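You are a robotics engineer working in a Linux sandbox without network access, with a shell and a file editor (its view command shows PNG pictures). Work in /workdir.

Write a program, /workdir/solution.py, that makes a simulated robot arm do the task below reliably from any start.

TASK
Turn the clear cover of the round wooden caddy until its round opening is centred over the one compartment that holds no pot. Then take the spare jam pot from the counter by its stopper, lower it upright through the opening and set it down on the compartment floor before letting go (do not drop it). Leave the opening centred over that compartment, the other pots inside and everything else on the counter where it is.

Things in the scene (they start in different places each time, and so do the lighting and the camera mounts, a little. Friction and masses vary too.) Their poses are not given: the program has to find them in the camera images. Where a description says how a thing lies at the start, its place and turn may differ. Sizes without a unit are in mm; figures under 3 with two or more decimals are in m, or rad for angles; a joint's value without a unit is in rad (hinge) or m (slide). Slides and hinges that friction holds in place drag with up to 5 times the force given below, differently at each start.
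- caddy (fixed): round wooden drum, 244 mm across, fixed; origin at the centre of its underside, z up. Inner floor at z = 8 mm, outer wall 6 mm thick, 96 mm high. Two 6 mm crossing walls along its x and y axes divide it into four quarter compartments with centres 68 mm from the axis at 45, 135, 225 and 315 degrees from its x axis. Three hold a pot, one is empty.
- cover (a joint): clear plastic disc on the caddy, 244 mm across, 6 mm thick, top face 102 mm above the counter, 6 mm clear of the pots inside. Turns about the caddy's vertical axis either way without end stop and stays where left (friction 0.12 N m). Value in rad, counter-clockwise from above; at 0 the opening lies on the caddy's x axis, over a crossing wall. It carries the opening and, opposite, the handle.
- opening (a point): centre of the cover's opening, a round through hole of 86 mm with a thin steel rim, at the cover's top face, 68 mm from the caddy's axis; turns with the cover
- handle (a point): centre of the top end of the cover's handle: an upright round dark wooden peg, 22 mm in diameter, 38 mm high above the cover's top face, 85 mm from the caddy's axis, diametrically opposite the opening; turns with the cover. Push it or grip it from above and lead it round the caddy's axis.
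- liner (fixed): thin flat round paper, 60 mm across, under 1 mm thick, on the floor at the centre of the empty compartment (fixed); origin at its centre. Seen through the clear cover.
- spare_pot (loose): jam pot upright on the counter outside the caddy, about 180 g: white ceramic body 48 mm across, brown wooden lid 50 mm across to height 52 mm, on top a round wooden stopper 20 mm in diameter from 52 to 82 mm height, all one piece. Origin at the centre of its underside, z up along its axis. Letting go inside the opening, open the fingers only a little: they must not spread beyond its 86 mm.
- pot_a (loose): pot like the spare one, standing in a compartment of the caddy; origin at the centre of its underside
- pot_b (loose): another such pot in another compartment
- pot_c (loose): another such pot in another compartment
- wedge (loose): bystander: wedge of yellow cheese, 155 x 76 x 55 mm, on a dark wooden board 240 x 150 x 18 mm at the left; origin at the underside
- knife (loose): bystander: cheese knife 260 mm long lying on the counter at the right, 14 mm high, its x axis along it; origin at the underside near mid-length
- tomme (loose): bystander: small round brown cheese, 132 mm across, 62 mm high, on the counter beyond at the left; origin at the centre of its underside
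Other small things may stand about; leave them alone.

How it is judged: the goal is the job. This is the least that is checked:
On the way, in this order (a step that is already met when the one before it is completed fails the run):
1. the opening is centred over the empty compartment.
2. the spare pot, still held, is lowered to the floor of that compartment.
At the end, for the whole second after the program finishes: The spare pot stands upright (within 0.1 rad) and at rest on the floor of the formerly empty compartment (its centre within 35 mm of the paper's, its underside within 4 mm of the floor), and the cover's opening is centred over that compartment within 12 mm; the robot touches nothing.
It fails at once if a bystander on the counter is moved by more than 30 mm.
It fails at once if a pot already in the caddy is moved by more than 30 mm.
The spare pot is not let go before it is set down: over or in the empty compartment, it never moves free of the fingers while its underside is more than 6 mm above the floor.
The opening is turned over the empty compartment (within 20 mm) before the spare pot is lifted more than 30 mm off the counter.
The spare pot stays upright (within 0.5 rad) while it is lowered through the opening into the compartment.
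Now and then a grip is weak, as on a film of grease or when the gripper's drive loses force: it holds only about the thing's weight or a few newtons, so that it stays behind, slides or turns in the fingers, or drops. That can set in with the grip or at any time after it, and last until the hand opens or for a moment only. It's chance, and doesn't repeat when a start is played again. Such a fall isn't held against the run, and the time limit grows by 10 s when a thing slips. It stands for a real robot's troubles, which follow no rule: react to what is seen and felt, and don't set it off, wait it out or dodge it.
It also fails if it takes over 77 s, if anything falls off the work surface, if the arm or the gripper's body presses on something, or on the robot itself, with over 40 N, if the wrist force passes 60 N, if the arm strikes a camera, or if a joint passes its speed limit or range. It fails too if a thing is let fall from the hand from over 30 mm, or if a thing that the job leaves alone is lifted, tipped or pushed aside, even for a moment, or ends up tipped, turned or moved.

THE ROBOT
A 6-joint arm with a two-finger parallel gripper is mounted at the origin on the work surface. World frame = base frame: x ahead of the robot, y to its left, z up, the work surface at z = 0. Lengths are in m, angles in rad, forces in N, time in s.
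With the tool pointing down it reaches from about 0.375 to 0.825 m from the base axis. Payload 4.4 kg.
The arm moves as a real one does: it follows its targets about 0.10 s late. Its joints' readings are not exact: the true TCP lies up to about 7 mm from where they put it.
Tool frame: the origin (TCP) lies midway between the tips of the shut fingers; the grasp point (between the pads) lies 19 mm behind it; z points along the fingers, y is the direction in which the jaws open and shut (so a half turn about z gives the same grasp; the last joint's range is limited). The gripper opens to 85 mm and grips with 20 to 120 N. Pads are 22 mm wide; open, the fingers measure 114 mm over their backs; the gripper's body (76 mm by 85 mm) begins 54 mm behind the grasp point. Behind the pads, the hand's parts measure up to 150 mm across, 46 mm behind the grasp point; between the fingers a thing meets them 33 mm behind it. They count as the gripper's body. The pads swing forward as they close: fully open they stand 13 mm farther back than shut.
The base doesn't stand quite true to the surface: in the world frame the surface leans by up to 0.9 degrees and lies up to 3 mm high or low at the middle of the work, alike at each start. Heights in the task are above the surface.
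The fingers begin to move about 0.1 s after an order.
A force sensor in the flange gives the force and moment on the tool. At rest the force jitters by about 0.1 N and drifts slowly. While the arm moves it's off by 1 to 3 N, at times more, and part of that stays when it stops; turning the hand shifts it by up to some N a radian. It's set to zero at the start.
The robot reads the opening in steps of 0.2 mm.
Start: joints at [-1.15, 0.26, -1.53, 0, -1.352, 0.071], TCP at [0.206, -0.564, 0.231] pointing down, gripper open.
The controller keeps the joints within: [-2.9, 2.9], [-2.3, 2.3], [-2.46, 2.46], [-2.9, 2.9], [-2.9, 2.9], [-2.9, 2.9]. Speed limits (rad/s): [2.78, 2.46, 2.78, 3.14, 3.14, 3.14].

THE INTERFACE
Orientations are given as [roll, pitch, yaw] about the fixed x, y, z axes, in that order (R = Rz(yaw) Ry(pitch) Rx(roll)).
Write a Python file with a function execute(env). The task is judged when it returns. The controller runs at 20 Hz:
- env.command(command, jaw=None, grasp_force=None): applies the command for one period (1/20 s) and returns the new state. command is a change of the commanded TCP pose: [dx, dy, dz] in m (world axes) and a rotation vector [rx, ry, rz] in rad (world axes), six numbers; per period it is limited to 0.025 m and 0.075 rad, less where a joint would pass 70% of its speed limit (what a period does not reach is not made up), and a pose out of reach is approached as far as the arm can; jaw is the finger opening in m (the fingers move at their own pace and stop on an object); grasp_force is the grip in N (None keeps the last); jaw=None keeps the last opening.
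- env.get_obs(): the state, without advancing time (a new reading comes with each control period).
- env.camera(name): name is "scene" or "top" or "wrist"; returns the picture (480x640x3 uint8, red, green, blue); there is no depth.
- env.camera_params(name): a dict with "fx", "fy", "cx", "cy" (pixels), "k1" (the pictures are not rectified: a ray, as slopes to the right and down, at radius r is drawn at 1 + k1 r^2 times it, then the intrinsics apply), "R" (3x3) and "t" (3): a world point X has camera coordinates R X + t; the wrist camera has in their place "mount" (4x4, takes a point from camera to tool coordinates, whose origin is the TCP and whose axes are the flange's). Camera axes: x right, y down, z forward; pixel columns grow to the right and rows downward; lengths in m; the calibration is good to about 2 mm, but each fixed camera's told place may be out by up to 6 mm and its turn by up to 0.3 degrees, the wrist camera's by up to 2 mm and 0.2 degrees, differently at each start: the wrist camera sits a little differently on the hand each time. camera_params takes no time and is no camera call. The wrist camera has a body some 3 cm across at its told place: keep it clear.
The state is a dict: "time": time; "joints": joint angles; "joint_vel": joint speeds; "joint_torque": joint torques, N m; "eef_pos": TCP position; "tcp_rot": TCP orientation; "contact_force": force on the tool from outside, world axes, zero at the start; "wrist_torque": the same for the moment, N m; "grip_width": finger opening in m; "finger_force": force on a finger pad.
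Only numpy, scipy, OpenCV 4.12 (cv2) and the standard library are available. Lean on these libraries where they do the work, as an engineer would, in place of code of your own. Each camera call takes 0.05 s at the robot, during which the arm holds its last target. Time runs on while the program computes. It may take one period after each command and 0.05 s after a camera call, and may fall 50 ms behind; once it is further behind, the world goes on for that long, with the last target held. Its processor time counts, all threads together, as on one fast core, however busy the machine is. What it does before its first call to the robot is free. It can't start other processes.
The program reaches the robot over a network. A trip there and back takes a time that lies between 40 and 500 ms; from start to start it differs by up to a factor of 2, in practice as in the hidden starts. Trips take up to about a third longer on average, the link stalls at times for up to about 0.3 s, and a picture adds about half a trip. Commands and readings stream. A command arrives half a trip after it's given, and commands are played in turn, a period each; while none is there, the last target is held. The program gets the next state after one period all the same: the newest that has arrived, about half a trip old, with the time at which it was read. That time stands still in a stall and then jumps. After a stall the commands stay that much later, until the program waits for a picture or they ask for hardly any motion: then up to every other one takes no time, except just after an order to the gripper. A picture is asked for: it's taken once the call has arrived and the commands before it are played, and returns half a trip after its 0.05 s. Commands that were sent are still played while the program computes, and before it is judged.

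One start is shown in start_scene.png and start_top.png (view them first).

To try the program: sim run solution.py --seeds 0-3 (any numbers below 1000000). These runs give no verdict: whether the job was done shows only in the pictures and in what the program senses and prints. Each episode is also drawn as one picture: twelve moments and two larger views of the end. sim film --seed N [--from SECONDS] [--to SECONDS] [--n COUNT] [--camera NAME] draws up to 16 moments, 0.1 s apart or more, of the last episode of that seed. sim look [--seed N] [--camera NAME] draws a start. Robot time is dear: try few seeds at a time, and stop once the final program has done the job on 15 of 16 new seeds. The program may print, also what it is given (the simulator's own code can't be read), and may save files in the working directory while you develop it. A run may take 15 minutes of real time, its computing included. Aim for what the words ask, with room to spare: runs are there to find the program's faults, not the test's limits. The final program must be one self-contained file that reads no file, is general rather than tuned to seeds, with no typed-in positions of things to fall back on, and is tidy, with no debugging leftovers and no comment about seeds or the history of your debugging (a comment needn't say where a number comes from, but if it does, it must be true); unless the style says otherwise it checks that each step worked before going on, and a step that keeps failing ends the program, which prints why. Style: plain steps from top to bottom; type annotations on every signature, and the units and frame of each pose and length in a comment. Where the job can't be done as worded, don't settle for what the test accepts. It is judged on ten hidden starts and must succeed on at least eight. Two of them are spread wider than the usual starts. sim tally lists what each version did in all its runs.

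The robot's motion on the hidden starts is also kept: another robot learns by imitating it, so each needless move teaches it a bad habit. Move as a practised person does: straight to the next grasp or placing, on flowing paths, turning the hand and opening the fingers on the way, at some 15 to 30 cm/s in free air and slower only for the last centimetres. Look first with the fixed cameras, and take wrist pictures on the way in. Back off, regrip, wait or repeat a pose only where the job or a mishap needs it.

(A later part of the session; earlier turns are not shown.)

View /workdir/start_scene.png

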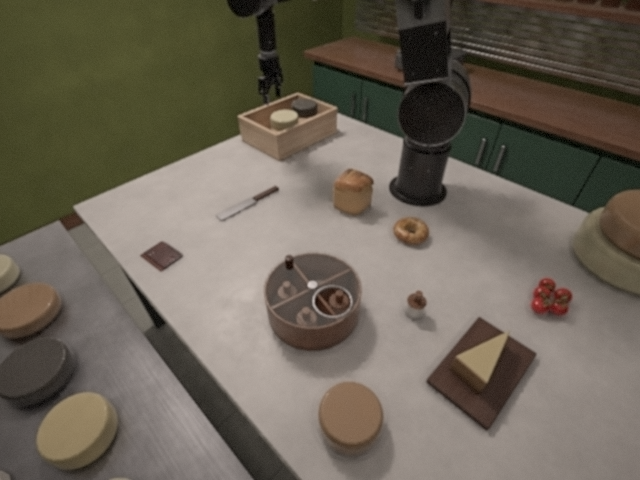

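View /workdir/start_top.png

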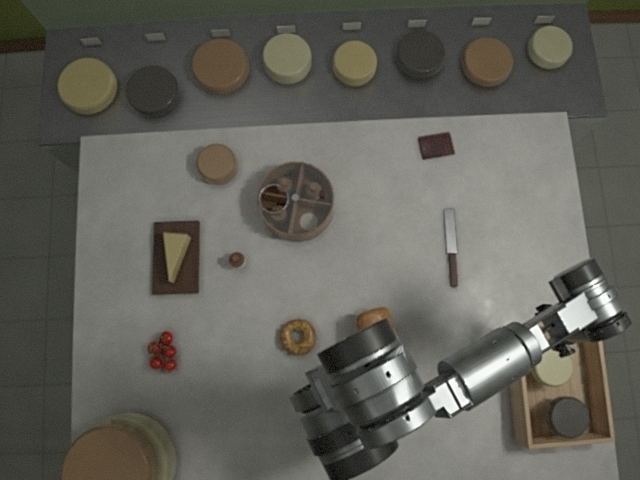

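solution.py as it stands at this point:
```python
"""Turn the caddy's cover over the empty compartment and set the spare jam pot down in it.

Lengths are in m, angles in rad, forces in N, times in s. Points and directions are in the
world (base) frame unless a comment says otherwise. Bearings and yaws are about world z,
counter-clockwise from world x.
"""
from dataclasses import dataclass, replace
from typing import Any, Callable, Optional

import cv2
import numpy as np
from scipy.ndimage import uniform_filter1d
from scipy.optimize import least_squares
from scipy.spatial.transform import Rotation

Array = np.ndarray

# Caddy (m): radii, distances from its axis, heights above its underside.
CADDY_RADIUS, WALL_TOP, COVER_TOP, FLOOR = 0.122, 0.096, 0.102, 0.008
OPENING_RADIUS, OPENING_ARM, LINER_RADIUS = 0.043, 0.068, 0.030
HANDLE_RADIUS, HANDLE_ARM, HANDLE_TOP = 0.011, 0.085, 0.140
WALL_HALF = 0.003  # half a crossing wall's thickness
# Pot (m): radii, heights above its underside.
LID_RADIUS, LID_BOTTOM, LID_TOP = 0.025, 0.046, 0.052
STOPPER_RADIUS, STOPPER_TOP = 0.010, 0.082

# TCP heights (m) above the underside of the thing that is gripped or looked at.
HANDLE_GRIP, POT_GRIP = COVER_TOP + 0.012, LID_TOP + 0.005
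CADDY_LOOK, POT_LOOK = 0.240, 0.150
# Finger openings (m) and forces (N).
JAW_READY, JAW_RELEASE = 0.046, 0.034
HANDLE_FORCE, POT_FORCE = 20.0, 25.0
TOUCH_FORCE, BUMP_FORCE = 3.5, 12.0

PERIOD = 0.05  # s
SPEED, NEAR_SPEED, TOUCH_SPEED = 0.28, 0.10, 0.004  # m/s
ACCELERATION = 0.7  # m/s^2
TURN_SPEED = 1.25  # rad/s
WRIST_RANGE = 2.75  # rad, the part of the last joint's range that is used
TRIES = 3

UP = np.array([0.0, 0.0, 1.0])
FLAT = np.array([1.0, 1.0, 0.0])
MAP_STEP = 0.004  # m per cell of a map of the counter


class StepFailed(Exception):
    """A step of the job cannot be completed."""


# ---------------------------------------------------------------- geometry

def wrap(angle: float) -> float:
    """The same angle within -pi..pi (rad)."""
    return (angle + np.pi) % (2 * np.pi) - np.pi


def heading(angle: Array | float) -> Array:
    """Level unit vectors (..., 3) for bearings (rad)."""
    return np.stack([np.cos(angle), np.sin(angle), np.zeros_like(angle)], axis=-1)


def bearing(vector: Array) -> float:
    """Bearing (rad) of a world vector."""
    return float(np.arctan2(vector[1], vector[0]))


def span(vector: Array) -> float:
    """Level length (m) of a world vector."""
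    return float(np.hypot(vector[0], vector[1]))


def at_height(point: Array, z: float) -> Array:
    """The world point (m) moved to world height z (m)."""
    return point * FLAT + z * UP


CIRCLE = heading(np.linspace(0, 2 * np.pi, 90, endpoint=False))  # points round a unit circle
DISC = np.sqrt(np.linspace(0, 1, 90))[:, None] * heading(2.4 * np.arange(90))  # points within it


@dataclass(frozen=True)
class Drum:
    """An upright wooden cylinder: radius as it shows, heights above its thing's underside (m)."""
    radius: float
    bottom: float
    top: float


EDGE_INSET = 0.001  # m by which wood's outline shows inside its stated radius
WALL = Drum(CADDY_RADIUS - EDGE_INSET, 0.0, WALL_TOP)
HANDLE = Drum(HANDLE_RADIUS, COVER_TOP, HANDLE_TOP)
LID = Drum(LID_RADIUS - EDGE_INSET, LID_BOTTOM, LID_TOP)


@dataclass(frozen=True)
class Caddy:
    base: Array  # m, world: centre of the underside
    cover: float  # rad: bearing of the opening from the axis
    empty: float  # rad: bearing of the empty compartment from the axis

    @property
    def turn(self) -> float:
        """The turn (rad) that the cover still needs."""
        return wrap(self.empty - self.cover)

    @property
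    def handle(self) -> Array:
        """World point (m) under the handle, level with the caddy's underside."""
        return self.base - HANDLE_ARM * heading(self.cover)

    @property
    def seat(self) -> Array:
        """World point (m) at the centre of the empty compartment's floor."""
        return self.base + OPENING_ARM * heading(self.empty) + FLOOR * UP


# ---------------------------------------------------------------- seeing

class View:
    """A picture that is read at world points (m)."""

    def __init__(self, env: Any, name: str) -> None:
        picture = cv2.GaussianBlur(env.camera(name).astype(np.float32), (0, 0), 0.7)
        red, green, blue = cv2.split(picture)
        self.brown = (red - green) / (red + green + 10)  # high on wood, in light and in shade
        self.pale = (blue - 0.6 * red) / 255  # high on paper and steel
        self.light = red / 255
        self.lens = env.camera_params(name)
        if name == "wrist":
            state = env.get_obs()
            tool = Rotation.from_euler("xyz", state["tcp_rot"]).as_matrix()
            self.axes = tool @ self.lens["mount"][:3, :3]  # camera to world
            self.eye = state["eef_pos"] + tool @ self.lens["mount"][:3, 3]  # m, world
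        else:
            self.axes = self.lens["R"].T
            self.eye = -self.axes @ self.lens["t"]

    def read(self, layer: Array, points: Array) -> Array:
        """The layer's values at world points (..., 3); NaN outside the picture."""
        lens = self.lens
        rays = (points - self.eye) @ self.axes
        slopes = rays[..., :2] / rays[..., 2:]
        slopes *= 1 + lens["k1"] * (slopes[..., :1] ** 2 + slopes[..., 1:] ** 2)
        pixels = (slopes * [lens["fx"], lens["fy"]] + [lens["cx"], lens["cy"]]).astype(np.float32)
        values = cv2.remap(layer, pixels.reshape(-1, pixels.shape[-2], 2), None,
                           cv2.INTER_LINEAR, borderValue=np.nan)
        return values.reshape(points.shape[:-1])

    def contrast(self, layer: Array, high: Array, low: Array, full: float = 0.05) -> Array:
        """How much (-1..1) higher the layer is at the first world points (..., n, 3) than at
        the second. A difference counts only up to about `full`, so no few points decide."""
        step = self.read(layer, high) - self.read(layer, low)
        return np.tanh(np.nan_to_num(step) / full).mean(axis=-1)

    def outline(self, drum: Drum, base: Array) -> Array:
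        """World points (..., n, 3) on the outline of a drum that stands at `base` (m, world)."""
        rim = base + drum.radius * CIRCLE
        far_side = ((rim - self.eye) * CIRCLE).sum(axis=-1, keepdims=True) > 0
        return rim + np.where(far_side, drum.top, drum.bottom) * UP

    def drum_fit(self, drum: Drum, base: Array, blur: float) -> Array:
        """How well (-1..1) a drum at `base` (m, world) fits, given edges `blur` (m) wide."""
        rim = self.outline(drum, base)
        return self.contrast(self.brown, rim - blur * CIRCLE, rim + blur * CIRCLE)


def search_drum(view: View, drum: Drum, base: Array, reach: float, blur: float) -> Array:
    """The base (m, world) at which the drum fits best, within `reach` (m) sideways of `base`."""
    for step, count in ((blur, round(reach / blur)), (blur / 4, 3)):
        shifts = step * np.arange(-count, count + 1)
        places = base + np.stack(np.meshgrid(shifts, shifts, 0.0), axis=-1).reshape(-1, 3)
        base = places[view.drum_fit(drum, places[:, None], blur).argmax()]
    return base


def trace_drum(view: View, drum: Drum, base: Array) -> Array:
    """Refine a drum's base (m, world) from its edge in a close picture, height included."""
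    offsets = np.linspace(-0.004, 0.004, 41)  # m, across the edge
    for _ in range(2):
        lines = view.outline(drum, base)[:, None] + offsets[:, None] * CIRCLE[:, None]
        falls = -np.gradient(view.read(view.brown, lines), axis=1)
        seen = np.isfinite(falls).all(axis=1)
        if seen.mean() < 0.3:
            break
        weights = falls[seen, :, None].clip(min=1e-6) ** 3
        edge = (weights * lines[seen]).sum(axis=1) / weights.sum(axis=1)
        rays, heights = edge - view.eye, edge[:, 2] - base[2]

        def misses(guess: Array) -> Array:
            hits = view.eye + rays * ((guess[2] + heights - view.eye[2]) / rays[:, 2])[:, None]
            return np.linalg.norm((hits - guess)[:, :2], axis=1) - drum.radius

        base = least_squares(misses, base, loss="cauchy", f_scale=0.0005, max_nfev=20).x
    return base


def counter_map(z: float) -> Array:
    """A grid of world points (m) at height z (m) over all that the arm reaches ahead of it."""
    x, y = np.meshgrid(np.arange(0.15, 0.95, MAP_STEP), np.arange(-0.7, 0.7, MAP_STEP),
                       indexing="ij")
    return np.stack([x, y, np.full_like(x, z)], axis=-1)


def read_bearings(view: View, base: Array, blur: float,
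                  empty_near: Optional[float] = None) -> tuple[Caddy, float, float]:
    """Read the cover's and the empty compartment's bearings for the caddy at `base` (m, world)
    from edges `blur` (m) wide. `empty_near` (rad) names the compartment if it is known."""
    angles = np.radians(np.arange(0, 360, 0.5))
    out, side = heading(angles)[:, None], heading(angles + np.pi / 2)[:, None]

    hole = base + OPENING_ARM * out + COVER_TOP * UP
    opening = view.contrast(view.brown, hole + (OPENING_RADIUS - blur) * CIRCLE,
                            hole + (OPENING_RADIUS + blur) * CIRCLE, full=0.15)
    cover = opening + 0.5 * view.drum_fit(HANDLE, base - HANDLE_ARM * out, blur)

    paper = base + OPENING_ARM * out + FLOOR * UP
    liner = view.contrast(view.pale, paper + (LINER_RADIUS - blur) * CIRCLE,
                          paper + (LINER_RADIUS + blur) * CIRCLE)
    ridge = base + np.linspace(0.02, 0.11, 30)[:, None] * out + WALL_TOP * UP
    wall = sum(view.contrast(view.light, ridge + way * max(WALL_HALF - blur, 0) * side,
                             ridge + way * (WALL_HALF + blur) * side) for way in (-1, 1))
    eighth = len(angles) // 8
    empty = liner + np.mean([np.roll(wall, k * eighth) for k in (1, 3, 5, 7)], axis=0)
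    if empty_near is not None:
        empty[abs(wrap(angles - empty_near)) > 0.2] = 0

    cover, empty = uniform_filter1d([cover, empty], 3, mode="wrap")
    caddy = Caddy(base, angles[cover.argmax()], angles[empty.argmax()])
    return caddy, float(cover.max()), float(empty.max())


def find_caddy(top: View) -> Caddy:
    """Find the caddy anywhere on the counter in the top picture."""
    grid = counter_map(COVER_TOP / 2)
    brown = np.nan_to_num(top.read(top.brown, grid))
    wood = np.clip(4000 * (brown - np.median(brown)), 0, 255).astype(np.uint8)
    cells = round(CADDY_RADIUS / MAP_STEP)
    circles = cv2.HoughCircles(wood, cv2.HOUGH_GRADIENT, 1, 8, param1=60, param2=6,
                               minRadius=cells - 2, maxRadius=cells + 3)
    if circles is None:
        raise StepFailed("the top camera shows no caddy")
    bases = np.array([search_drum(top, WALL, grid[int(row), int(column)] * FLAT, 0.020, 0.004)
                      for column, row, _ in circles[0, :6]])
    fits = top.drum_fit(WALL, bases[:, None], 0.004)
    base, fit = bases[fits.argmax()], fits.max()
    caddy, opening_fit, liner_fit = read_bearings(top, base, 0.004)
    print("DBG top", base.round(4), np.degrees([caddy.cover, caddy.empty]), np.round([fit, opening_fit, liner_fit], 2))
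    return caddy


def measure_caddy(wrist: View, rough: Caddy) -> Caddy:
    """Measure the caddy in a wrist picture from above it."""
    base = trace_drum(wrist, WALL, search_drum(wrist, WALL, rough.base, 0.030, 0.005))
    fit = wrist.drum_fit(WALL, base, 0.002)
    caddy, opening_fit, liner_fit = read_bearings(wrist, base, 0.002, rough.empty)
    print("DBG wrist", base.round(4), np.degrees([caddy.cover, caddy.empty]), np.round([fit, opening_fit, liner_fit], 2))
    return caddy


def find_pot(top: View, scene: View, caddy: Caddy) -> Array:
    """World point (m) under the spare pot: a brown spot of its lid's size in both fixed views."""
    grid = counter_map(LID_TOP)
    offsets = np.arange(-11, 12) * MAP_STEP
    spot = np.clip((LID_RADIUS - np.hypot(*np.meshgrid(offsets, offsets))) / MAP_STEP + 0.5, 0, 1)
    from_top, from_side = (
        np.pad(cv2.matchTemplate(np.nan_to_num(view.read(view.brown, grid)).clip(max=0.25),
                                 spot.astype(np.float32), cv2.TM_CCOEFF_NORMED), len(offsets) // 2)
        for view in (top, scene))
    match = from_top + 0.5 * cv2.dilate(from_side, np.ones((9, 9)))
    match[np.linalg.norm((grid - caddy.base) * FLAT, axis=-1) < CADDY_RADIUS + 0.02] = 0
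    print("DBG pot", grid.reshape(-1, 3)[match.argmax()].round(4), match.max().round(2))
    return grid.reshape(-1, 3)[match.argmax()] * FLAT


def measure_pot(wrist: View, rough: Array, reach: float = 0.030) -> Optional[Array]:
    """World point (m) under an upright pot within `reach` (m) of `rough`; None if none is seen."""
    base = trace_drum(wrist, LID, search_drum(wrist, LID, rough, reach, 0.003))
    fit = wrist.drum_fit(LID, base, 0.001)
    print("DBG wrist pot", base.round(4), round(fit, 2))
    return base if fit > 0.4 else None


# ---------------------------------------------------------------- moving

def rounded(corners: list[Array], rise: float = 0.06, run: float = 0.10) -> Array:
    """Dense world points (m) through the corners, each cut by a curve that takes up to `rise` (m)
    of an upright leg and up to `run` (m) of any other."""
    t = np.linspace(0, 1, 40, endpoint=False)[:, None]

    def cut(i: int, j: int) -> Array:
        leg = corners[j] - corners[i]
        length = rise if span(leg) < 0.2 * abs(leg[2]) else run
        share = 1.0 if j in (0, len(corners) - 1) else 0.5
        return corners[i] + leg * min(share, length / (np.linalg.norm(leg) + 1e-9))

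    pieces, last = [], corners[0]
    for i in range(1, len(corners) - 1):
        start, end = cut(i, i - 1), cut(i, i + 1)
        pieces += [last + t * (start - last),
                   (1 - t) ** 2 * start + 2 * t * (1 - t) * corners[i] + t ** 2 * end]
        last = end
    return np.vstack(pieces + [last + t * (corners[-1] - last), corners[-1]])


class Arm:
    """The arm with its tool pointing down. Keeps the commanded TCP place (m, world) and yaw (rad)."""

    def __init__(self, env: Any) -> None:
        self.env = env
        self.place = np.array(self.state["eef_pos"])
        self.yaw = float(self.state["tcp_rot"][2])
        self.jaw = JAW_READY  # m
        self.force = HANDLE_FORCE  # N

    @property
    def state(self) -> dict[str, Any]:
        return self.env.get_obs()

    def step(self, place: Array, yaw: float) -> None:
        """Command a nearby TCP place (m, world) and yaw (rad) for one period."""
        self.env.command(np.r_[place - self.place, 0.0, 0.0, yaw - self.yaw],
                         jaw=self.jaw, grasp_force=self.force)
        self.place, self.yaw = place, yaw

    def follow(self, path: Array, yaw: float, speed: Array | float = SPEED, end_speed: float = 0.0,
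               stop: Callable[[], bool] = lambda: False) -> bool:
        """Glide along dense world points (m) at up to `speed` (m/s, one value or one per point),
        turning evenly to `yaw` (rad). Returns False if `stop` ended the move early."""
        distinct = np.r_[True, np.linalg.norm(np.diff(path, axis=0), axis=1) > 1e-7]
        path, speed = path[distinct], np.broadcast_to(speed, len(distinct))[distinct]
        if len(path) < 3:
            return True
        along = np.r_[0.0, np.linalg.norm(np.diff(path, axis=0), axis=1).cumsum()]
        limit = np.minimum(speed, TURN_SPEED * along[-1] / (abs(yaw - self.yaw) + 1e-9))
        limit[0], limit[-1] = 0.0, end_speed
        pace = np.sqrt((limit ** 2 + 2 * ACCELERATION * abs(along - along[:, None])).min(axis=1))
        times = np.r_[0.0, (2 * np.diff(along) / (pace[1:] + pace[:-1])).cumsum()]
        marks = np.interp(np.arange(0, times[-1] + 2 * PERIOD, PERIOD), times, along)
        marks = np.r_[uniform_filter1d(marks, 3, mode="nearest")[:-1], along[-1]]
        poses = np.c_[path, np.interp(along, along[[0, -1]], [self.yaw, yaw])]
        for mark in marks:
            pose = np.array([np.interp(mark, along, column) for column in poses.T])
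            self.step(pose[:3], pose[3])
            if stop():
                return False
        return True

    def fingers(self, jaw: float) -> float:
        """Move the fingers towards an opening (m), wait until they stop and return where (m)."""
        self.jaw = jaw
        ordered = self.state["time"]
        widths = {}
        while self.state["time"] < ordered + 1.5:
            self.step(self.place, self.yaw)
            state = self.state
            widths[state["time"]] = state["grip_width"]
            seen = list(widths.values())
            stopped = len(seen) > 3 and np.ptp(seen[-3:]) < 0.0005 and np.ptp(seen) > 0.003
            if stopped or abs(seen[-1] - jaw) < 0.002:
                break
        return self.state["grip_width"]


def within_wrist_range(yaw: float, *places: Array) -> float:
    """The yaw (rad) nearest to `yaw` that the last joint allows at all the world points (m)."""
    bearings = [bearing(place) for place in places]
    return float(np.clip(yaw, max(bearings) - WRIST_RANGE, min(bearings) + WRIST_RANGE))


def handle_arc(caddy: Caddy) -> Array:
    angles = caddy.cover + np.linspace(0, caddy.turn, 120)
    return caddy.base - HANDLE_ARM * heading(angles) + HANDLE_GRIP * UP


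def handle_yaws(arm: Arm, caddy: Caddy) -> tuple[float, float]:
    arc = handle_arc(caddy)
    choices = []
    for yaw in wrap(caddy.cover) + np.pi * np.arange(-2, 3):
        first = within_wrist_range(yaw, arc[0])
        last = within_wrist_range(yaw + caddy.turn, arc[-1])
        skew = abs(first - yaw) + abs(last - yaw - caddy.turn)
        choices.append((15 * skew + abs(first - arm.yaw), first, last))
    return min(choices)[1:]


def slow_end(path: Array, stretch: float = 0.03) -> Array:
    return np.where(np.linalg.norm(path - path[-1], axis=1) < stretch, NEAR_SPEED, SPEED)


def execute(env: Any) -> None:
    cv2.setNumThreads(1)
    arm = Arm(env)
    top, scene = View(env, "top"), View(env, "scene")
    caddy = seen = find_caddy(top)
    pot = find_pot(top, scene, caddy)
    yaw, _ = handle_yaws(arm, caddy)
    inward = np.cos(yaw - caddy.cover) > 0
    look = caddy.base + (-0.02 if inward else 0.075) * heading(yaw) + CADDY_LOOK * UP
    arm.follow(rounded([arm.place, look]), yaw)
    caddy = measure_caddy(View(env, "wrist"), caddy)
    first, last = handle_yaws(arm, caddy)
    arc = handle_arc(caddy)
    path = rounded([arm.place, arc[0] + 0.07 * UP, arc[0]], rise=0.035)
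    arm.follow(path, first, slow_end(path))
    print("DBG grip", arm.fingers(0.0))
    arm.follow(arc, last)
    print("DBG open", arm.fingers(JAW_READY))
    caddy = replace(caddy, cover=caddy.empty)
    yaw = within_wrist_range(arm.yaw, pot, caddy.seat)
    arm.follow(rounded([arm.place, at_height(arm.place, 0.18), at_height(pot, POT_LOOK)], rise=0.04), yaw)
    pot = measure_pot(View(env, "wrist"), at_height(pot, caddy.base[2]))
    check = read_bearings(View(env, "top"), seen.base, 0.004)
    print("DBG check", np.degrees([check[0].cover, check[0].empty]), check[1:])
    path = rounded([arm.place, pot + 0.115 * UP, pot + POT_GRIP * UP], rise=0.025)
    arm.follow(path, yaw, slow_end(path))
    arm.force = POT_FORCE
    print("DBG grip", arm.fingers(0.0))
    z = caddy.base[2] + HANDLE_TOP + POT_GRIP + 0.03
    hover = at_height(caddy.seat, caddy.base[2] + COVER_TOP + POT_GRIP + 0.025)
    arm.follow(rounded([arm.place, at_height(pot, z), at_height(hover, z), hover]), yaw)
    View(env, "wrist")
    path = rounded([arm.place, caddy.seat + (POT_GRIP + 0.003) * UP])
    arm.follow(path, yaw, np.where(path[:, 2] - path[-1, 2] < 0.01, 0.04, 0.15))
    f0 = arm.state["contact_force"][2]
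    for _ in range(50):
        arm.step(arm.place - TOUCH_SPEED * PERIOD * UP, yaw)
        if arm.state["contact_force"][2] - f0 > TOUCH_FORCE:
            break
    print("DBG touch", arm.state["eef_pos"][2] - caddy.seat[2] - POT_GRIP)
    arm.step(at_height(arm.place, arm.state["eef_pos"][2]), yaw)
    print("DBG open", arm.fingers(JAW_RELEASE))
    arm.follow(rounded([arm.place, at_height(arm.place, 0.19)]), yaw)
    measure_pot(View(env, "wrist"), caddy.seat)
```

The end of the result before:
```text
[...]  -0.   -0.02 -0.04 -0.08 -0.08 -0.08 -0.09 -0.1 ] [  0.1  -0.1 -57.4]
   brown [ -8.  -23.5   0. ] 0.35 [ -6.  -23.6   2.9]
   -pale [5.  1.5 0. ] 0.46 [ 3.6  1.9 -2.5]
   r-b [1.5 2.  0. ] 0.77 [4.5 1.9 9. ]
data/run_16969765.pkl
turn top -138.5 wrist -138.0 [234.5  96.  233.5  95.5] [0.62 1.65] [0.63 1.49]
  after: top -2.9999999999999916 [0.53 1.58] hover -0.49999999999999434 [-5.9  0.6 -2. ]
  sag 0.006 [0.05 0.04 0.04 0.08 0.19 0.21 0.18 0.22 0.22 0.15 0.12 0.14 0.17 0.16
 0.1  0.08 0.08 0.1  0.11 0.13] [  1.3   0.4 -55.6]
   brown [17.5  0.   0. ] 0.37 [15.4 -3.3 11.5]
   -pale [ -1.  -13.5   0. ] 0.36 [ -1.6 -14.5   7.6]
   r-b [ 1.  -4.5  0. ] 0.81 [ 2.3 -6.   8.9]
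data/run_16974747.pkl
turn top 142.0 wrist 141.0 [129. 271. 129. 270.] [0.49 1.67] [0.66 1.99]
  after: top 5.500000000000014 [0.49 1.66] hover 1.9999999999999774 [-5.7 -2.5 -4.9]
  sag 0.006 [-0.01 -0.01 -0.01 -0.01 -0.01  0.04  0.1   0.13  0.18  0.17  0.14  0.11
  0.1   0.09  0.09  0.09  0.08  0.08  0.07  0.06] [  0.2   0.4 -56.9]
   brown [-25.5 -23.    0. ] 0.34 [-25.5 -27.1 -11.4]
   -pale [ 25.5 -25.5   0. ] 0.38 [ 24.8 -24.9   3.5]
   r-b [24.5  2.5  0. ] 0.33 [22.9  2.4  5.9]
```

```bash
cd /workdir; cat > solution.py <<'E'
"""Turn the caddy's cover over the empty compartment and set the spare jam pot down in it.

Lengths are in m, angles in rad, forces in N, times in s. Points and directions are in the
world (base) frame unless a comment says otherwise. Bearings and yaws are about world z,
counter-clockwise from world x.
"""
from dataclasses import dataclass, replace
from typing import Any, Callable, Optional

import cv2
import numpy as np
from scipy.ndimage import uniform_filter1d
from scipy.optimize import least_squares
from scipy.spatial.transform import Rotation

Array = np.ndarray

# Caddy (m): radii, distances from its axis, heights above its underside.
CADDY_RADIUS, WALL_TOP, COVER_TOP, FLOOR = 0.122, 0.096, 0.102, 0.008
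OPENING_RADIUS, OPENING_ARM, LINER_RADIUS = 0.043, 0.068, 0.030
HANDLE_RADIUS, HANDLE_ARM, HANDLE_TOP = 0.011, 0.085, 0.140
WALL_HALF = 0.003  # half a crossing wall's thickness
# Pot (m): radii, heights above its underside.
LID_RADIUS, LID_BOTTOM, LID_TOP, STOPPER_RADIUS = 0.025, 0.046, 0.052, 0.010

# TCP heights (m) above the underside of the thing that is gripped or looked at.
HANDLE_GRIP, POT_GRIP = COVER_TOP + 0.012, LID_TOP + 0.006
CADDY_LOOK, POT_LOOK = 0.240, 0.155
# Finger openings (m): on the way in, loosely round the handle, inside the cover's opening.
JAW_READY, JAW_HANDLE, JAW_NARROW = 0.044, 0.023, 0.034
GRIP_FORCE, TOUCH_FORCE, BUMP_FORCE = 20.0, 5.0, 25.0  # N

PERIOD = 0.05  # s
SPEED, NEAR_SPEED, TOUCH_SPEED = 0.28, 0.08, 0.004  # m/s
ACCELERATION = 0.6  # m/s^2
TURN_SPEED = 1.25  # rad/s
WRIST_RANGE = 2.75  # rad, the part of the last joint's range that is used
COVER_TOLERANCE = 0.11  # rad, 7.5 mm at the opening
TRIES = 4

UP = np.array([0.0, 0.0, 1.0])
FLAT = np.array([1.0, 1.0, 0.0])
MAP_STEP = 0.004  # m per cell of a map of the counter


class StepFailed(Exception):
    """A step of the job cannot be completed."""


# ---------------------------------------------------------------- geometry

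def wrap(angle: Array | float) -> Array | float:
    """The same angle within -pi..pi (rad)."""
    return (angle + np.pi) % (2 * np.pi) - np.pi


def heading(angle: Array | float) -> Array:
    """Level world unit vectors (..., 3) for bearings (rad)."""
    return np.stack([np.cos(angle), np.sin(angle), np.zeros_like(angle)], axis=-1)


def bearing(vector: Array) -> float:
    """Bearing (rad) of a world vector."""
    return float(np.arctan2(vector[1], vector[0]))


def span(vector: Array) -> Array | float:
    """Level length (m) of world vectors (..., 3)."""
    return np.hypot(vector[..., 0], vector[..., 1])


def at_height(point: Array, z: float) -> Array:
    """The world point (m) moved to world height z (m)."""
    return point * FLAT + z * UP


CIRCLE = heading(np.linspace(0, 2 * np.pi, 90, endpoint=False))


@dataclass(frozen=True)
class Drum:
    """An upright wooden cylinder: radius as it shows, heights above its thing's underside (m)."""
    radius: float
    bottom: float
    top: float


EDGE_INSET = 0.001  # m by which these two outlines show inside their stated radius
WALL = Drum(CADDY_RADIUS - EDGE_INSET, 0.0, WALL_TOP)
LID = Drum(LID_RADIUS - EDGE_INSET, LID_BOTTOM, LID_TOP)
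HANDLE = Drum(HANDLE_RADIUS, COVER_TOP, HANDLE_TOP)


@dataclass(frozen=True)
class Caddy:
    base: Array  # m, world: centre of the underside
    cover: float  # rad: bearing of the opening from the axis
    empty: float  # rad: bearing of the empty compartment from the axis

    @property
    def turn(self) -> float:
        """The turn (rad) that the cover still needs."""
        return wrap(self.empty - self.cover)

    @property
    def handle(self) -> Array:
        """World point (m) under the handle, level with the caddy's underside."""
        return self.base - HANDLE_ARM * heading(self.cover)

    @property
    def seat(self) -> Array:
        """World point (m) at the centre of the empty compartment's floor."""
        return self.base + OPENING_ARM * heading(self.empty) + FLOOR * UP

    @property
    def arc(self) -> Array:
        """TCP places (m, world) that lead the handle through the turn."""
        angles = self.cover + np.linspace(0, self.turn, 120)
        return self.base - HANDLE_ARM * heading(angles) + HANDLE_GRIP * UP


# ---------------------------------------------------------------- seeing

class View:
    """A new picture from one camera, as colour layers that are read at world points (m)."""

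    def __init__(self, env: Any, name: str) -> None:
        picture = cv2.GaussianBlur(env.camera(name).astype(np.float32), (0, 0), 0.7)
        red, green, blue = cv2.split(picture)
        self.brown = (red - green) / (red + green + 10)  # high on wood, in light and in shade
        self.warm = (red - blue) / 255  # higher on a pot's lid than on the caddy's dark floor
        self.pale = (blue - 0.6 * red) / 255  # high on paper
        self.light = red / 255
        self.lens = env.camera_params(name)
        if name == "wrist":
            state = env.get_obs()
            tool = Rotation.from_euler("xyz", state["tcp_rot"]).as_matrix()
            self.axes = tool @ self.lens["mount"][:3, :3]  # camera to world
            self.eye = state["eef_pos"] + tool @ self.lens["mount"][:3, 3]  # m, world
        else:
            self.axes = self.lens["R"].T
            self.eye = -self.axes @ self.lens["t"]

    def read(self, layer: Array, points: Array) -> Array:
        """The layer's values at world points (..., n, 3; m); NaN outside the picture."""
        lens = self.lens
        rays = (points - self.eye) @ self.axes
        slopes = rays[..., :2] / rays[..., 2:]
        slopes *= 1 + lens["k1"] * (slopes[..., :1] ** 2 + slopes[..., 1:] ** 2)
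        pixels = (slopes * [lens["fx"], lens["fy"]] + [lens["cx"], lens["cy"]]).astype(np.float32)
        values = cv2.remap(layer, pixels.reshape(-1, pixels.shape[-2], 2), None,
                           cv2.INTER_LINEAR, borderValue=np.nan)
        return values.reshape(points.shape[:-1])

    def contrast(self, layer: Array, high: Array, low: Array, full: float = 0.05) -> Array:
        """How much (-1..1) higher the layer is at the first world points (..., n, 3; m) than at
        the second. A difference counts only up to about `full`, so that no few points decide."""
        step = self.read(layer, high) - self.read(layer, low)
        return np.tanh(np.nan_to_num(step) / full).mean(axis=-1)

    def outline(self, drum: Drum, base: Array) -> Array:
        """World points (..., n, 3; m) on the outline of a drum that stands at `base` (m, world)."""
        rim = base + drum.radius * CIRCLE
        far_side = ((rim - self.eye) * CIRCLE).sum(axis=-1, keepdims=True) > 0
        return rim + np.where(far_side, drum.top, drum.bottom) * UP

    def fit(self, layer: Array, drum: Drum, base: Array, blur: float) -> Array:
        """How well (-1..1) a drum at `base` (m, world) stands out, with edges `blur` (m) wide."""
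        rim = self.outline(drum, base)
        return self.contrast(layer, rim - blur * CIRCLE, rim + blur * CIRCLE)

    def search(self, layer: Array, drum: Drum, base: Array, reach: float, blur: float) -> Array:
        """The base (m, world) where the drum fits best, within `reach` (m) sideways of `base`."""
        for step, count in ((blur, round(reach / blur)), (blur / 4, 3)):
            shifts = step * np.arange(-count, count + 1)
            places = base + np.stack(np.meshgrid(shifts, shifts, 0.0), axis=-1).reshape(-1, 3)
            base = places[self.fit(layer, drum, places[:, None], blur).argmax()]
        return base

    def trace(self, drum: Drum, base: Array) -> Array:
        """Refine a drum's base (m, world) from its edge in a close picture, height included."""
        offsets = np.linspace(-0.004, 0.004, 41)  # m, across the edge
        for _ in range(2):
            lines = self.outline(drum, base)[:, None] + offsets[:, None] * CIRCLE[:, None]
            falls = -np.gradient(self.read(self.brown, lines), axis=1)
            seen = np.isfinite(falls).all(axis=1)
            if seen.mean() < 0.3:
                break
            weights = falls[seen, :, None].clip(min=1e-6) ** 3
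            edge = (weights * lines[seen]).sum(axis=1) / weights.sum(axis=1)
            rays, heights = edge - self.eye, edge[:, 2] - base[2]

            def misses(guess: Array) -> Array:
                hits = self.eye + rays * ((guess[2] + heights - self.eye[2]) / rays[:, 2])[:, None]
                return span(hits - guess) - drum.radius

            base = least_squares(misses, base, loss="cauchy", f_scale=0.0005, max_nfev=20).x
        return base


def counter_map(z: float) -> Array:
    """A grid of world points (m) at height z (m) over all that the arm reaches ahead of it."""
    x, y = np.meshgrid(np.arange(0.15, 0.95, MAP_STEP), np.arange(-0.7, 0.7, MAP_STEP),
                       indexing="ij")
    return np.stack([x, y, np.full_like(x, z)], axis=-1)


def lid_spots(view: View, grid: Array) -> Array:
    """How much (-1..1) each point of a counter map looks like a brown spot of a lid's size."""
    offsets = np.arange(-11, 12) * MAP_STEP  # m
    spot = np.clip((LID_RADIUS - np.hypot(*np.meshgrid(offsets, offsets))) / MAP_STEP + 0.5, 0, 1)
    brown = np.nan_to_num(view.read(view.brown, grid)).clip(max=0.25)
    match = cv2.matchTemplate(brown, spot.astype(np.float32), cv2.TM_CCOEFF_NORMED)
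    return np.pad(match, len(offsets) // 2)


def read_bearings(view: View, base: Array, blur: float, known: Optional[Caddy] = None) -> Caddy:
    """Read how the cover and the empty compartment lie for the caddy at `base` (m, world), from
    edges `blur` (m) wide. A `known` caddy settles which compartment is meant."""
    angles = np.radians(np.arange(0, 360, 0.5))
    out, side = heading(angles)[:, None], heading(angles + np.pi / 2)[:, None]

    # Wood is browner through the opening and on the handle than under the cover.
    hole = base + OPENING_ARM * out + COVER_TOP * UP
    opening = view.contrast(view.brown, hole + (OPENING_RADIUS - blur) * CIRCLE,
                            hole + (OPENING_RADIUS + blur) * CIRCLE, full=0.15)
    cover = opening + 0.5 * view.fit(view.brown, HANDLE, base - HANDLE_ARM * out, blur)

    # The liner is pale, and lies midway between the light top edges of the crossing walls.
    paper = base + OPENING_ARM * out + FLOOR * UP
    liner = view.contrast(view.pale, paper + (LINER_RADIUS - blur) * CIRCLE,
                          paper + (LINER_RADIUS + blur) * CIRCLE)
    ridge = base + np.linspace(0.02, 0.11, 30)[:, None] * out + WALL_TOP * UP
    wall = sum(view.contrast(view.light, ridge + way * max(WALL_HALF - blur, 0) * side,
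                             ridge + way * (WALL_HALF + blur) * side) for way in (-1, 1))
    empty = liner + np.mean([np.roll(wall, k * len(angles) // 8) for k in (1, 3, 5, 7)], axis=0)
    if known is not None:
        empty[abs(wrap(angles - known.empty)) > 0.2] = 0

    cover, empty = uniform_filter1d([cover, empty], 3, mode="wrap")
    print("DBG bearings", blur, base.round(4), np.degrees([angles[cover.argmax()], angles[empty.argmax()]]), np.round([cover.max(), empty.max(), view.fit(view.brown, WALL, base, blur)], 2))
    if cover.max() < 0.12 or empty.max() < 0.3:
        raise StepFailed("the caddy's opening and empty compartment cannot be made out")
    return Caddy(base, angles[cover.argmax()], angles[empty.argmax()])


def find_caddy(top: View) -> Caddy:
    """Find the caddy anywhere on the counter in the top picture."""
    grid = counter_map(COVER_TOP / 2)
    brown = np.nan_to_num(top.read(top.brown, grid))
    wood = np.clip(4000 * (brown - np.median(brown)), 0, 255).astype(np.uint8)
    cells = round(CADDY_RADIUS / MAP_STEP)
    circles = cv2.HoughCircles(wood, cv2.HOUGH_GRADIENT, 1, 8, param1=60, param2=6,
                               minRadius=cells - 2, maxRadius=cells + 3)
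    if circles is None:
        raise StepFailed("the top camera shows no caddy")
    bases = np.array([top.search(top.brown, WALL, grid[int(row), int(column)] * FLAT, 0.020, 0.004)
                      for column, row, _ in circles[0, :6]])
    base = bases[top.fit(top.brown, WALL, bases[:, None], 0.004).argmax()]
    return read_bearings(top, base, 0.004)


def measure_caddy(wrist: View, rough: Caddy) -> Caddy:
    """Measure the caddy in a wrist picture from above it."""
    base = wrist.trace(WALL, wrist.search(wrist.brown, WALL, rough.base, 0.030, 0.005))
    return read_bearings(wrist, base, 0.002, rough)


def find_pot(top: View, scene: View, caddy: Caddy) -> Array:
    """World point (m) under the spare pot on the counter, from the two fixed cameras."""
    grid = counter_map(LID_TOP)
    match = lid_spots(top, grid) + 0.5 * cv2.dilate(lid_spots(scene, grid), np.ones((9, 9)))
    match[span(grid - caddy.base) < CADDY_RADIUS + 0.02] = 0
    print("DBG pot", grid.reshape(-1, 3)[match.argmax()].round(4), match.max().round(2))
    if match.max() < 0.7:
        raise StepFailed("the fixed cameras show no spare pot")
    return grid.reshape(-1, 3)[match.argmax()] * FLAT


def measure_pot(wrist: View, rough: Array) -> Optional[Array]:
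    """World point (m) under the upright pot near `rough` (m, world); None if none stands there."""
    base = wrist.trace(LID, wrist.search(wrist.brown, LID, rough, 0.030, 0.003))
    print("DBG wrist pot", base.round(4), wrist.fit(wrist.brown, LID, base, 0.001).round(2))
    stands = wrist.fit(wrist.brown, LID, base, 0.001) > 0.6 and abs(base[2] - rough[2]) < 0.012
    return base if stands else None


def seated_pot(wrist: View, caddy: Caddy) -> Optional[Array]:
    """World point (m) under the pot that stands in the spare's compartment; None if none does."""
    base = wrist.search(wrist.warm, LID, caddy.seat, 0.024, 0.002)
    print("DBG seated", (base - caddy.seat).round(4), wrist.fit(wrist.warm, LID, base, 0.002).round(2))
    return base if wrist.fit(wrist.warm, LID, base, 0.002) > 0.45 else None


def pot_sag(wrist: View, base: Array) -> float:
    """How far (m) the held pot has slid down from having its underside at `base` (m, world)."""
    facing = CIRCLE[CIRCLE @ heading(bearing(wrist.eye - base)) > 0.7]
    sags = np.arange(-0.008, 0.026, 0.0005)
    edge = base + (LID.bottom - sags[:, None, None]) * UP + LID.radius * facing
    fits = wrist.contrast(wrist.brown, edge - 0.001 * facing, edge + 0.001 * facing, full=0.1)
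    print("DBG sag", sags[fits.argmax()].round(4), fits.max().round(2))
    return max(float(sags[fits.argmax()]), 0.0)


# ---------------------------------------------------------------- moving

def rounded(corners: list[Array], rise: float = 0.04, run: float = 0.10) -> Array:
    """Dense world points (m) along the corners, each cut by a curve that takes up to `rise` (m)
    of an upright leg and up to `run` (m) of any other."""
    t = np.linspace(0, 1, 40, endpoint=False)[:, None]

    def cut(i: int, j: int) -> Array:
        leg = corners[j] - corners[i]
        length = rise if span(leg) < 0.2 * abs(leg[2]) else run
        share = 1.0 if j in (0, len(corners) - 1) else 0.5
        return corners[i] + leg * min(share, length / (np.linalg.norm(leg) + 1e-9))

    pieces, last = [], corners[0]
    for i in range(1, len(corners) - 1):
        start, end = cut(i, i - 1), cut(i, i + 1)
        pieces += [last + t * (start - last),
                   (1 - t) ** 2 * start + 2 * t * (1 - t) * corners[i] + t ** 2 * end]
        last = end
    return np.vstack(pieces + [last + t * (corners[-1] - last), corners[-1]])


def slow_near(path: Array, place: Array, stretch: float) -> Array:
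    """Speeds (m/s) for a path that are low within `stretch` (m) of `place` (m, world)."""
    return np.where(np.linalg.norm(path - place, axis=1) < stretch, NEAR_SPEED, SPEED)


def within_wrist_range(yaw: float, *places: Array) -> float:
    """The yaw (rad) nearest to `yaw` that the last joint allows at all the world points (m)."""
    bearings = [bearing(place) for place in places]
    return float(np.clip(yaw, max(bearings) - WRIST_RANGE, min(bearings) + WRIST_RANGE))


class Arm:
    """The arm with its tool pointing down."""

    def __init__(self, env: Any) -> None:
        self.env = env
        self.place = np.array(self.state["eef_pos"])  # m, world: commanded TCP
        self.yaw = float(self.state["tcp_rot"][2])  # rad: commanded bearing of tool x
        self.jaw = JAW_READY  # m: commanded finger opening

    @property
    def state(self) -> dict[str, Any]:
        return self.env.get_obs()

    def step(self, place: Array, yaw: float) -> None:
        """Command a nearby TCP place (m, world) and yaw (rad) for one period."""
        self.env.command(np.r_[place - self.place, 0.0, 0.0, yaw - self.yaw],
                         jaw=self.jaw, grasp_force=GRIP_FORCE)
        self.place, self.yaw = place, yaw

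    def follow(self, path: Array, yaw: float, speed: Array | float = SPEED,
               stop: Optional[Callable[[], bool]] = None) -> bool:
        """Glide along dense world points (m) at up to `speed` (m/s, one value or one per point),
        turning evenly to `yaw` (rad). Returns False if `stop` ended the move early."""
        distinct = np.r_[True, np.linalg.norm(np.diff(path, axis=0), axis=1) > 1e-7]
        path, speed = path[distinct], np.broadcast_to(speed, len(distinct))[distinct]
        if len(path) < 3:
            return True
        along = np.r_[0.0, np.linalg.norm(np.diff(path, axis=0), axis=1).cumsum()]  # m
        limit = np.minimum(speed, TURN_SPEED * along[-1] / (abs(yaw - self.yaw) + 1e-9))
        limit[[0, -1]] = 0.0
        pace = np.sqrt((limit ** 2 + 2 * ACCELERATION * abs(along - along[:, None])).min(axis=1))
        times = np.r_[0.0, (2 * np.diff(along) / (pace[1:] + pace[:-1])).cumsum()]
        marks = np.interp(np.arange(0, times[-1] + 2 * PERIOD, PERIOD), times, along)
        poses = np.c_[path, np.interp(along, along[[0, -1]], [self.yaw, yaw])]
        for mark in uniform_filter1d(marks, 3, mode="nearest"):
            pose = np.array([np.interp(mark, along, column) for column in poses.T])
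            self.step(pose[:3], pose[3])
            if stop is not None and stop():
                return False
        return True

    def travel(self, goal: Array, yaw: float) -> None:
        """Go to a TCP place (m, world) in free air, first rising clear if down among things."""
        if self.place[2] > HANDLE_TOP:
            self.follow(rounded([self.place, goal]), yaw)
        else:
            path = rounded([self.place, at_height(self.place, HANDLE_TOP + 0.05), goal])
            self.follow(path, yaw, slow_near(path, path[0], 0.02))

    def descend(self, goal: Array, yaw: float) -> None:
        """Bring the open fingers straight down round a peg, to a TCP place (m, world)."""
        path = rounded([self.place, goal + 0.07 * UP, goal], rise=0.03)
        if not self.follow(path, yaw, slow_near(path, goal, 0.03), self.pressed(BUMP_FORCE)):
            self.follow(rounded([self.place, self.place + 0.05 * UP]), self.yaw)
            raise StepFailed("the fingers met something on the way down")

    def pressed(self, force: float) -> Callable[[], bool]:
        """A test of whether the wrist force has changed by more than `force` (N) from now."""
        before = np.array(self.state["contact_force"])
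        return lambda: bool(np.linalg.norm(self.state["contact_force"] - before) > force)

    def fingers(self, jaw: float) -> None:
        """Move the fingers to an opening (m), or until they squeeze something."""
        closing = jaw < self.jaw
        self.jaw = jaw
        deadline = self.state["time"] + 1.5
        while self.state["time"] < deadline and abs(self.state["grip_width"] - jaw) > 0.002:
            self.step(self.place, self.yaw)
            if closing and self.squeezing():
                break

    def squeezing(self) -> bool:
        return self.state["finger_force"] > 0.6 * GRIP_FORCE

    def empty_handed(self) -> bool:
        return self.state["grip_width"] < 1.4 * STOPPER_RADIUS

    def look(self) -> View:
        """A wrist picture, once the arm has caught up with its target."""
        for _ in range(2):
            self.step(self.place, self.yaw)
        return View(self.env, "wrist")


# ---------------------------------------------------------------- the cover

def handle_yaws(arm: Arm, caddy: Caddy) -> tuple[float, float]:
    """Yaws (rad) for the start and the end of the turn that keep the pads facing along the
    handle's way, as far as the last joint allows and with the least turning beforehand."""
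    choices = []
    for yaw in wrap(caddy.cover) + np.pi * np.arange(-2, 3):
        first = within_wrist_range(yaw, caddy.arc[0])
        last = within_wrist_range(yaw + caddy.turn, caddy.arc[-1])
        skew = abs(first - yaw) + abs(last - yaw - caddy.turn)
        choices.append((15 * skew + abs(first - arm.yaw), first, last))
    return min(choices)[1:]


def look_at_caddy(arm: Arm, caddy: Caddy) -> Caddy:
    """Come in over the caddy, the hand turned for the handle, and measure it from there."""
    yaw, _ = handle_yaws(arm, caddy)
    place = caddy.base - 0.028 * heading(caddy.cover) + CADDY_LOOK * UP
    arm.jaw = JAW_READY
    arm.travel(place, within_wrist_range(yaw, place))
    return measure_caddy(arm.look(), caddy)


def turn_cover(arm: Arm, caddy: Caddy) -> Caddy:
    """Lead the handle round and let go; returns the caddy as it should then be. The pads hold
    the handle loosely: squeezing it would strain the stiff arm against the cover's bearing."""
    first, last = handle_yaws(arm, caddy)
    arm.descend(caddy.arc[0], first)
    arm.fingers(JAW_HANDLE)
    if not arm.follow(caddy.arc, last, stop=arm.pressed(1.5 * BUMP_FORCE)):
        print("The cover resists; letting go.")
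    arm.fingers(JAW_READY)
    return replace(caddy, cover=caddy.empty)


# ---------------------------------------------------------------- the pot

def in_compartment(pot: Array, caddy: Caddy) -> bool:
    """Whether a pot with its underside at `pot` (m, world) stands inside the caddy."""
    return span(pot - caddy.base) < CADDY_RADIUS and pot[2] < caddy.base[2] + COVER_TOP / 2


def pot_yaw(arm: Arm, pot: Array, caddy: Caddy) -> float:
    """The yaw (rad) nearest the present one at which the fingers have room round the pot at
    `pot` (m, world): near the caddy's wall, rim or handle they open along it, not towards it."""
    if in_compartment(pot, caddy):
        towards = pot - caddy.seat
        play = np.arcsin(min(0.006 / (span(towards) + 1e-9), 1.0))
    elif span(pot - caddy.base) < CADDY_RADIUS:
        towards, play = pot - caddy.handle, 0.3
    else:
        towards = pot - caddy.base
        play = 0.7 if span(towards) < CADDY_RADIUS + 0.08 else np.pi / 2
    yaws = np.linspace(*(within_wrist_range(end, pot, caddy.seat) for end in (-np.inf, np.inf)), 999)
    yaws = yaws[abs(wrap(2 * (yaws - bearing(towards)))) <= 2 * play]
    return float(yaws[abs(yaws - arm.yaw).argmin()])


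def grip_pot(arm: Arm, pot: Array, caddy: Caddy) -> Optional[Array]:
    """Grip the stopper of the pot at `pot` (m, world). Returns the world vector (m) from the
    pot's underside to the TCP, or None if the fingers did not close on the stopper."""
    arm.jaw = JAW_NARROW if in_compartment(pot, caddy) else JAW_READY
    arm.descend(pot + POT_GRIP * UP, pot_yaw(arm, pot, caddy))
    arm.fingers(0.0)
    state = arm.state
    print("DBG grip", state["grip_width"], state["finger_force"], (state["eef_pos"] - pot).round(4))
    return state["eef_pos"] - pot if abs(state["grip_width"] - 2 * STOPPER_RADIUS) < 0.004 else None


def carry_pot(arm: Arm, hold: Array, caddy: Caddy) -> bool:
    """Lift the pot and swing it over the opening; `hold` (m, world) runs from its underside to
    the TCP. Returns whether it is still in the fingers."""
    pot = arm.place - hold
    passes_handle = span(np.linspace(pot, caddy.seat, 100) - caddy.handle).min() < 0.065
    peak = caddy.base[2] + (HANDLE_TOP + 0.03 if passes_handle else COVER_TOP + 0.045)
    above = at_height(caddy.seat, caddy.base[2] + COVER_TOP + 0.028)
    corners = [pot, at_height(pot, peak), at_height(above, peak), above]
    if in_compartment(pot, caddy):
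        corners = [pot, pot + 0.015 * UP, caddy.seat + 0.015 * UP]
    path = rounded(corners, rise=0.08) + hold
    return arm.follow(path, arm.yaw, slow_near(path, path[0], 0.015), arm.empty_handed)


def set_pot_down(arm: Arm, hold: Array, caddy: Caddy) -> bool:
    """Lower the pot through the opening until the floor is felt; `hold` (m, world) runs from its
    underside to the TCP. Returns whether it is still in the fingers."""
    wrist = arm.look()
    if arm.empty_handed():
        return False
    hold = hold + pot_sag(wrist, arm.state["eef_pos"] - hold) * UP
    down = caddy.seat + hold  # m, world: TCP when the pot should meet the floor

    path = rounded([arm.place, down + 0.004 * UP])
    bumped = arm.pressed(BUMP_FORCE / 2)
    speed = np.clip(3.0 * (path[:, 2] - down[2]), 0.0, 0.15)  # m/s
    arm.follow(path, arm.yaw, speed, lambda: bumped() or arm.empty_handed())

    # Creep on, but only on fresh force readings: the link may stall.
    touched, last_reading = arm.pressed(TOUCH_FORCE), None
    while not (touched() or bumped() or arm.empty_handed() or arm.place[2] < down[2] - 0.03):
        fresh, last_reading = arm.state["time"] != last_reading, arm.state["time"]
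        arm.step(arm.place - fresh * TOUCH_SPEED * PERIOD * UP, arm.yaw)
    if arm.empty_handed():
        return False
    arm.step(at_height(arm.place, arm.state["eef_pos"][2]), arm.yaw)  # stop pressing
    print("DBG touch", (arm.place[2] - down[2]).round(4), arm.state["time"])
    if not -0.025 < arm.place[2] - down[2] < 0.025:
        raise StepFailed("the pot did not meet the compartment's floor where it should be")
    return True


def let_go(arm: Arm, caddy: Caddy) -> View:
    """Open the fingers a little, draw them straight up and look back down."""
    arm.fingers(JAW_NARROW)
    clear = max(caddy.seat[2] + POT_LOOK + 0.02, arm.place[2] + 0.04)  # m, world height
    path = rounded([arm.place, at_height(arm.place, clear)])
    arm.follow(path, arm.yaw, slow_near(path, path[0], 0.035))
    return arm.look()


def find_slipped_pot(wrist: View, caddy: Caddy) -> Optional[Array]:
    """World point (m) under the pot if it stands on the counter, the cover or in its compartment."""
    for level in (0.0, COVER_TOP):
        grid = counter_map(caddy.base[2] + level + LID_TOP)
        match = lid_spots(wrist, grid)
        match[(span(grid - caddy.base) < CADDY_RADIUS) != (level > 0)] = 0
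        print("DBG slipped", level, match.max())
        if match.max() > 0.5:
            pot = measure_pot(wrist, grid.reshape(-1, 3)[match.argmax()] - LID_TOP * UP)
            if pot is not None:
                return pot
    return seated_pot(wrist, caddy)


# ---------------------------------------------------------------- the job

def do_job(env: Any) -> None:
    arm = Arm(env)

    # 1. Find the caddy and the spare pot with the fixed cameras.
    top, scene = View(env, "top"), View(env, "scene")
    caddy = from_top = find_caddy(top)
    pot = find_pot(top, scene, caddy)  # m, world: centre of its underside

    # 2. Turn the cover, go on to the pot, and from there check the cover with the top camera.
    for _ in range(TRIES):
        caddy = look_at_caddy(arm, caddy)
        centred = abs(caddy.turn) < COVER_TOLERANCE / 2
        if not centred:
            caddy = turn_cover(arm, caddy)
        pot = at_height(pot, caddy.base[2])
        arm.travel(pot + POT_LOOK * UP, pot_yaw(arm, pot, caddy))
        left = read_bearings(View(env, "top"), from_top.base, 0.004, from_top).turn  # rad
        if centred or abs(left) < COVER_TOLERANCE:
            break
        print(f"The cover is still {left:.2f} rad off.")
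        caddy = replace(caddy, cover=caddy.empty - left)
    else:
        raise StepFailed("the opening does not come over the empty compartment")

    # 3. Take the pot, set it down in the compartment and let go. If it slips, take it again.
    pot = measure_pot(View(env, "wrist"), pot)
    for _ in range(TRIES):
        if pot is None:
            raise StepFailed("the wrist camera shows no upright spare pot")
        hold = grip_pot(arm, pot, caddy)
        placed = hold is not None and carry_pot(arm, hold, caddy) and set_pot_down(arm, hold, caddy)
        wrist = let_go(arm, caddy)
        if placed:
            break
        print("The pot slipped from the fingers.")
        pot = find_slipped_pot(wrist, caddy)
    else:
        raise StepFailed("the pot keeps slipping")

    # 4. Check the pot and the cover, and put the cover right if it has shifted.
    caddy = measure_caddy(wrist, caddy)
    seated = seated_pot(wrist, caddy) is not None
    if abs(caddy.turn) > COVER_TOLERANCE:
        caddy = look_at_caddy(arm, turn_cover(arm, look_at_caddy(arm, caddy)))
    if abs(caddy.turn) > COVER_TOLERANCE:
        raise StepFailed("the opening does not stay over the compartment")
    if not seated:
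        raise StepFailed("the pot was set down but is not seen standing in the compartment")
    print(f"Done: the pot is in, the opening {1000 * OPENING_ARM * abs(caddy.turn):.1f} mm off centre.")


def execute(env: Any) -> None:
    cv2.setNumThreads(1)
    try:
        do_job(env)
    except StepFailed as reason:
        print(f"Stopped: {reason}.")
E
mkdir -p old; mv data/run_* old/; cat solution.py tail.py > run.py; sim run run.py --seeds 0-3
```

```text
seed 0: ran (18.63 s, 0.12 s of it while the program computed)
  peaks (forces smoothed over 0.04 s; joint_speed as a share of its limit): {'wrist_N': 15.88, 'joint_speed': 0.35}
  printed:
    DBG bearings 0.004 [ 0.564 -0.031  0.   ] [192. 225.] [0.57 2.1  0.55]
    DBG pot [0.554 0.176 0.052] 1.4
    DBG bearings 0.002 [ 0.5557 -0.0297 -0.0034] [190. 225.] [0.67 1.55 0.7 ]
    DBG bearings 0.004 [ 0.564 -0.031  0.   ] [225. 225.] [0.55 1.83 0.5 ]
    DBG wrist pot [ 0.5434  0.173  -0.0048] 0.95
    DBG grip 0.019278 19.9818018078804 [-0.0005 -0.0005  0.0577]
    DBG sag 0.0 0.67
    DBG touch -0.0002 15.3167
    DBG bearings 0.002 [ 0.5558 -0.0312 -0.005 ] [226.  224.5] [0.57 0.86 0.51]
    DBG seated [ 0.0005 -0.0005  0.    ] 0.86
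    Done: the pot is in, the opening 1.8 mm off centre.
    saved data/run_17269390.pkl
seed 1: ran (20.68 s, 0.13 s of it while the program computed)
  peaks (forces smoothed over 0.04 s; joint_speed as a share of its limit): {'wrist_N': 10.08, 'joint_speed': 0.38}
  printed:
    DBG bearings 0.004 [ 0.627 -0.069  0.   ] [129. 271.] [0.49 1.67 0.54]
    DBG pot [0.614 0.24  0.052] 1.4
    DBG bearings 0.002 [ 0.631  -0.0779 -0.0056] [129.  269.5] [0.65 2.55 0.64]
    DBG bearings 0.004 [ 0.627 -0.069  0.   ] [269. 271.] [0.49 1.7  0.46]
    DBG wrist pot [ 0.6141  0.231  -0.0048] 0.9
    DBG grip 0.019278 21.372143626213074 [-0.0005 -0.0005  0.0575]
    DBG sag 0.001 0.68
    DBG touch 0.0003 17.425
    DBG bearings 0.002 [ 0.6303 -0.0793 -0.0064] [271. 270.] [0.51 0.97 0.5 ]
    DBG seated [-0.001  0.002  0.   ] 0.86
    Done: the pot is in, the opening 1.2 mm off centre.
    saved data/run_17271765.pkl
seed 2: ran (20.08 s, 0.12 s of it while the program computed)
  peaks (forces smoothed over 0.04 s; joint_speed as a share of its limit): {'wrist_N': 11.28, 'joint_speed': 0.37}
  printed:
    DBG bearings 0.004 [ 0.598 -0.109  0.   ] [234.5  96. ] [0.62 1.65 0.54]
    DBG pot [0.474 0.144 0.052] 1.4
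    DBG bearings 0.002 [ 0.5864 -0.1077 -0.0053] [233.  96.] [0.71 2.05 0.71]
    DBG bearings 0.004 [ 0.598 -0.109  0.   ] [95.5 96. ] [0.54 1.83 0.55]
    DBG wrist pot [ 0.4601  0.1429 -0.0031] 0.95
    DBG grip 0.019278 21.19252771139145 [-0.0008 -0.0003  0.0575]
    DBG sag -0.002 0.57
    DBG touch 0.0006 16.8417
    DBG bearings 0.002 [ 0.5833 -0.1063 -0.0055] [92.5 95.5] [0.61 1.43 0.5 ]
    DBG seated [ 0.001 -0.004  0.   ] 0.9
    Done: the pot is in, the opening 3.6 mm off centre.
    saved data/run_17271569.pkl
seed 3: ran (22.01 s, 0.1 s of it while the program computed)
  peaks (forces smoothed over 0.04 s; joint_speed as a share of its limit): {'wrist_N': 22.56, 'joint_speed': 0.49}
  printed:
    DBG bearings 0.004 [ 0.523 -0.199  0.   ] [ 16.5 165. ] [0.58 1.7  0.36]
    DBG pot [0.382 0.384 0.052] 1.4
    DBG bearings 0.002 [ 0.5201 -0.189  -0.0042] [ 15. 164.] [0.8  2.45 0.58]
    DBG bearings 0.004 [ 0.523 -0.199  0.   ] [160.5 165. ] [0.44 1.6  0.36]
    DBG wrist pot [ 0.38    0.3884 -0.001 ] 0.89
    DBG grip 0.01904 21.910212635993958 [-0.0006 -0.0006  0.0573]
    DBG sag -0.0005 0.62
    DBG touch 0.0035 18.6417
    DBG bearings 0.002 [ 0.5185 -0.1907 -0.0043] [159.5 164. ] [0.46 1.33 0.48]
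    DBG seated [0.     0.0005 0.    ] 0.81
    Done: the pot is in, the opening 5.3 mm off centre.
    saved data/run_17272515.pkl
seed 0 drawn, picture: /workdir/pics/film_32_0.png
seed 1 drawn, picture: /workdir/pics/film_32_1.png
seed 2 drawn, picture: /workdir/pics/film_32_2.png
seed 3 drawn, picture: /workdir/pics/film_32_3.png
4 run
```

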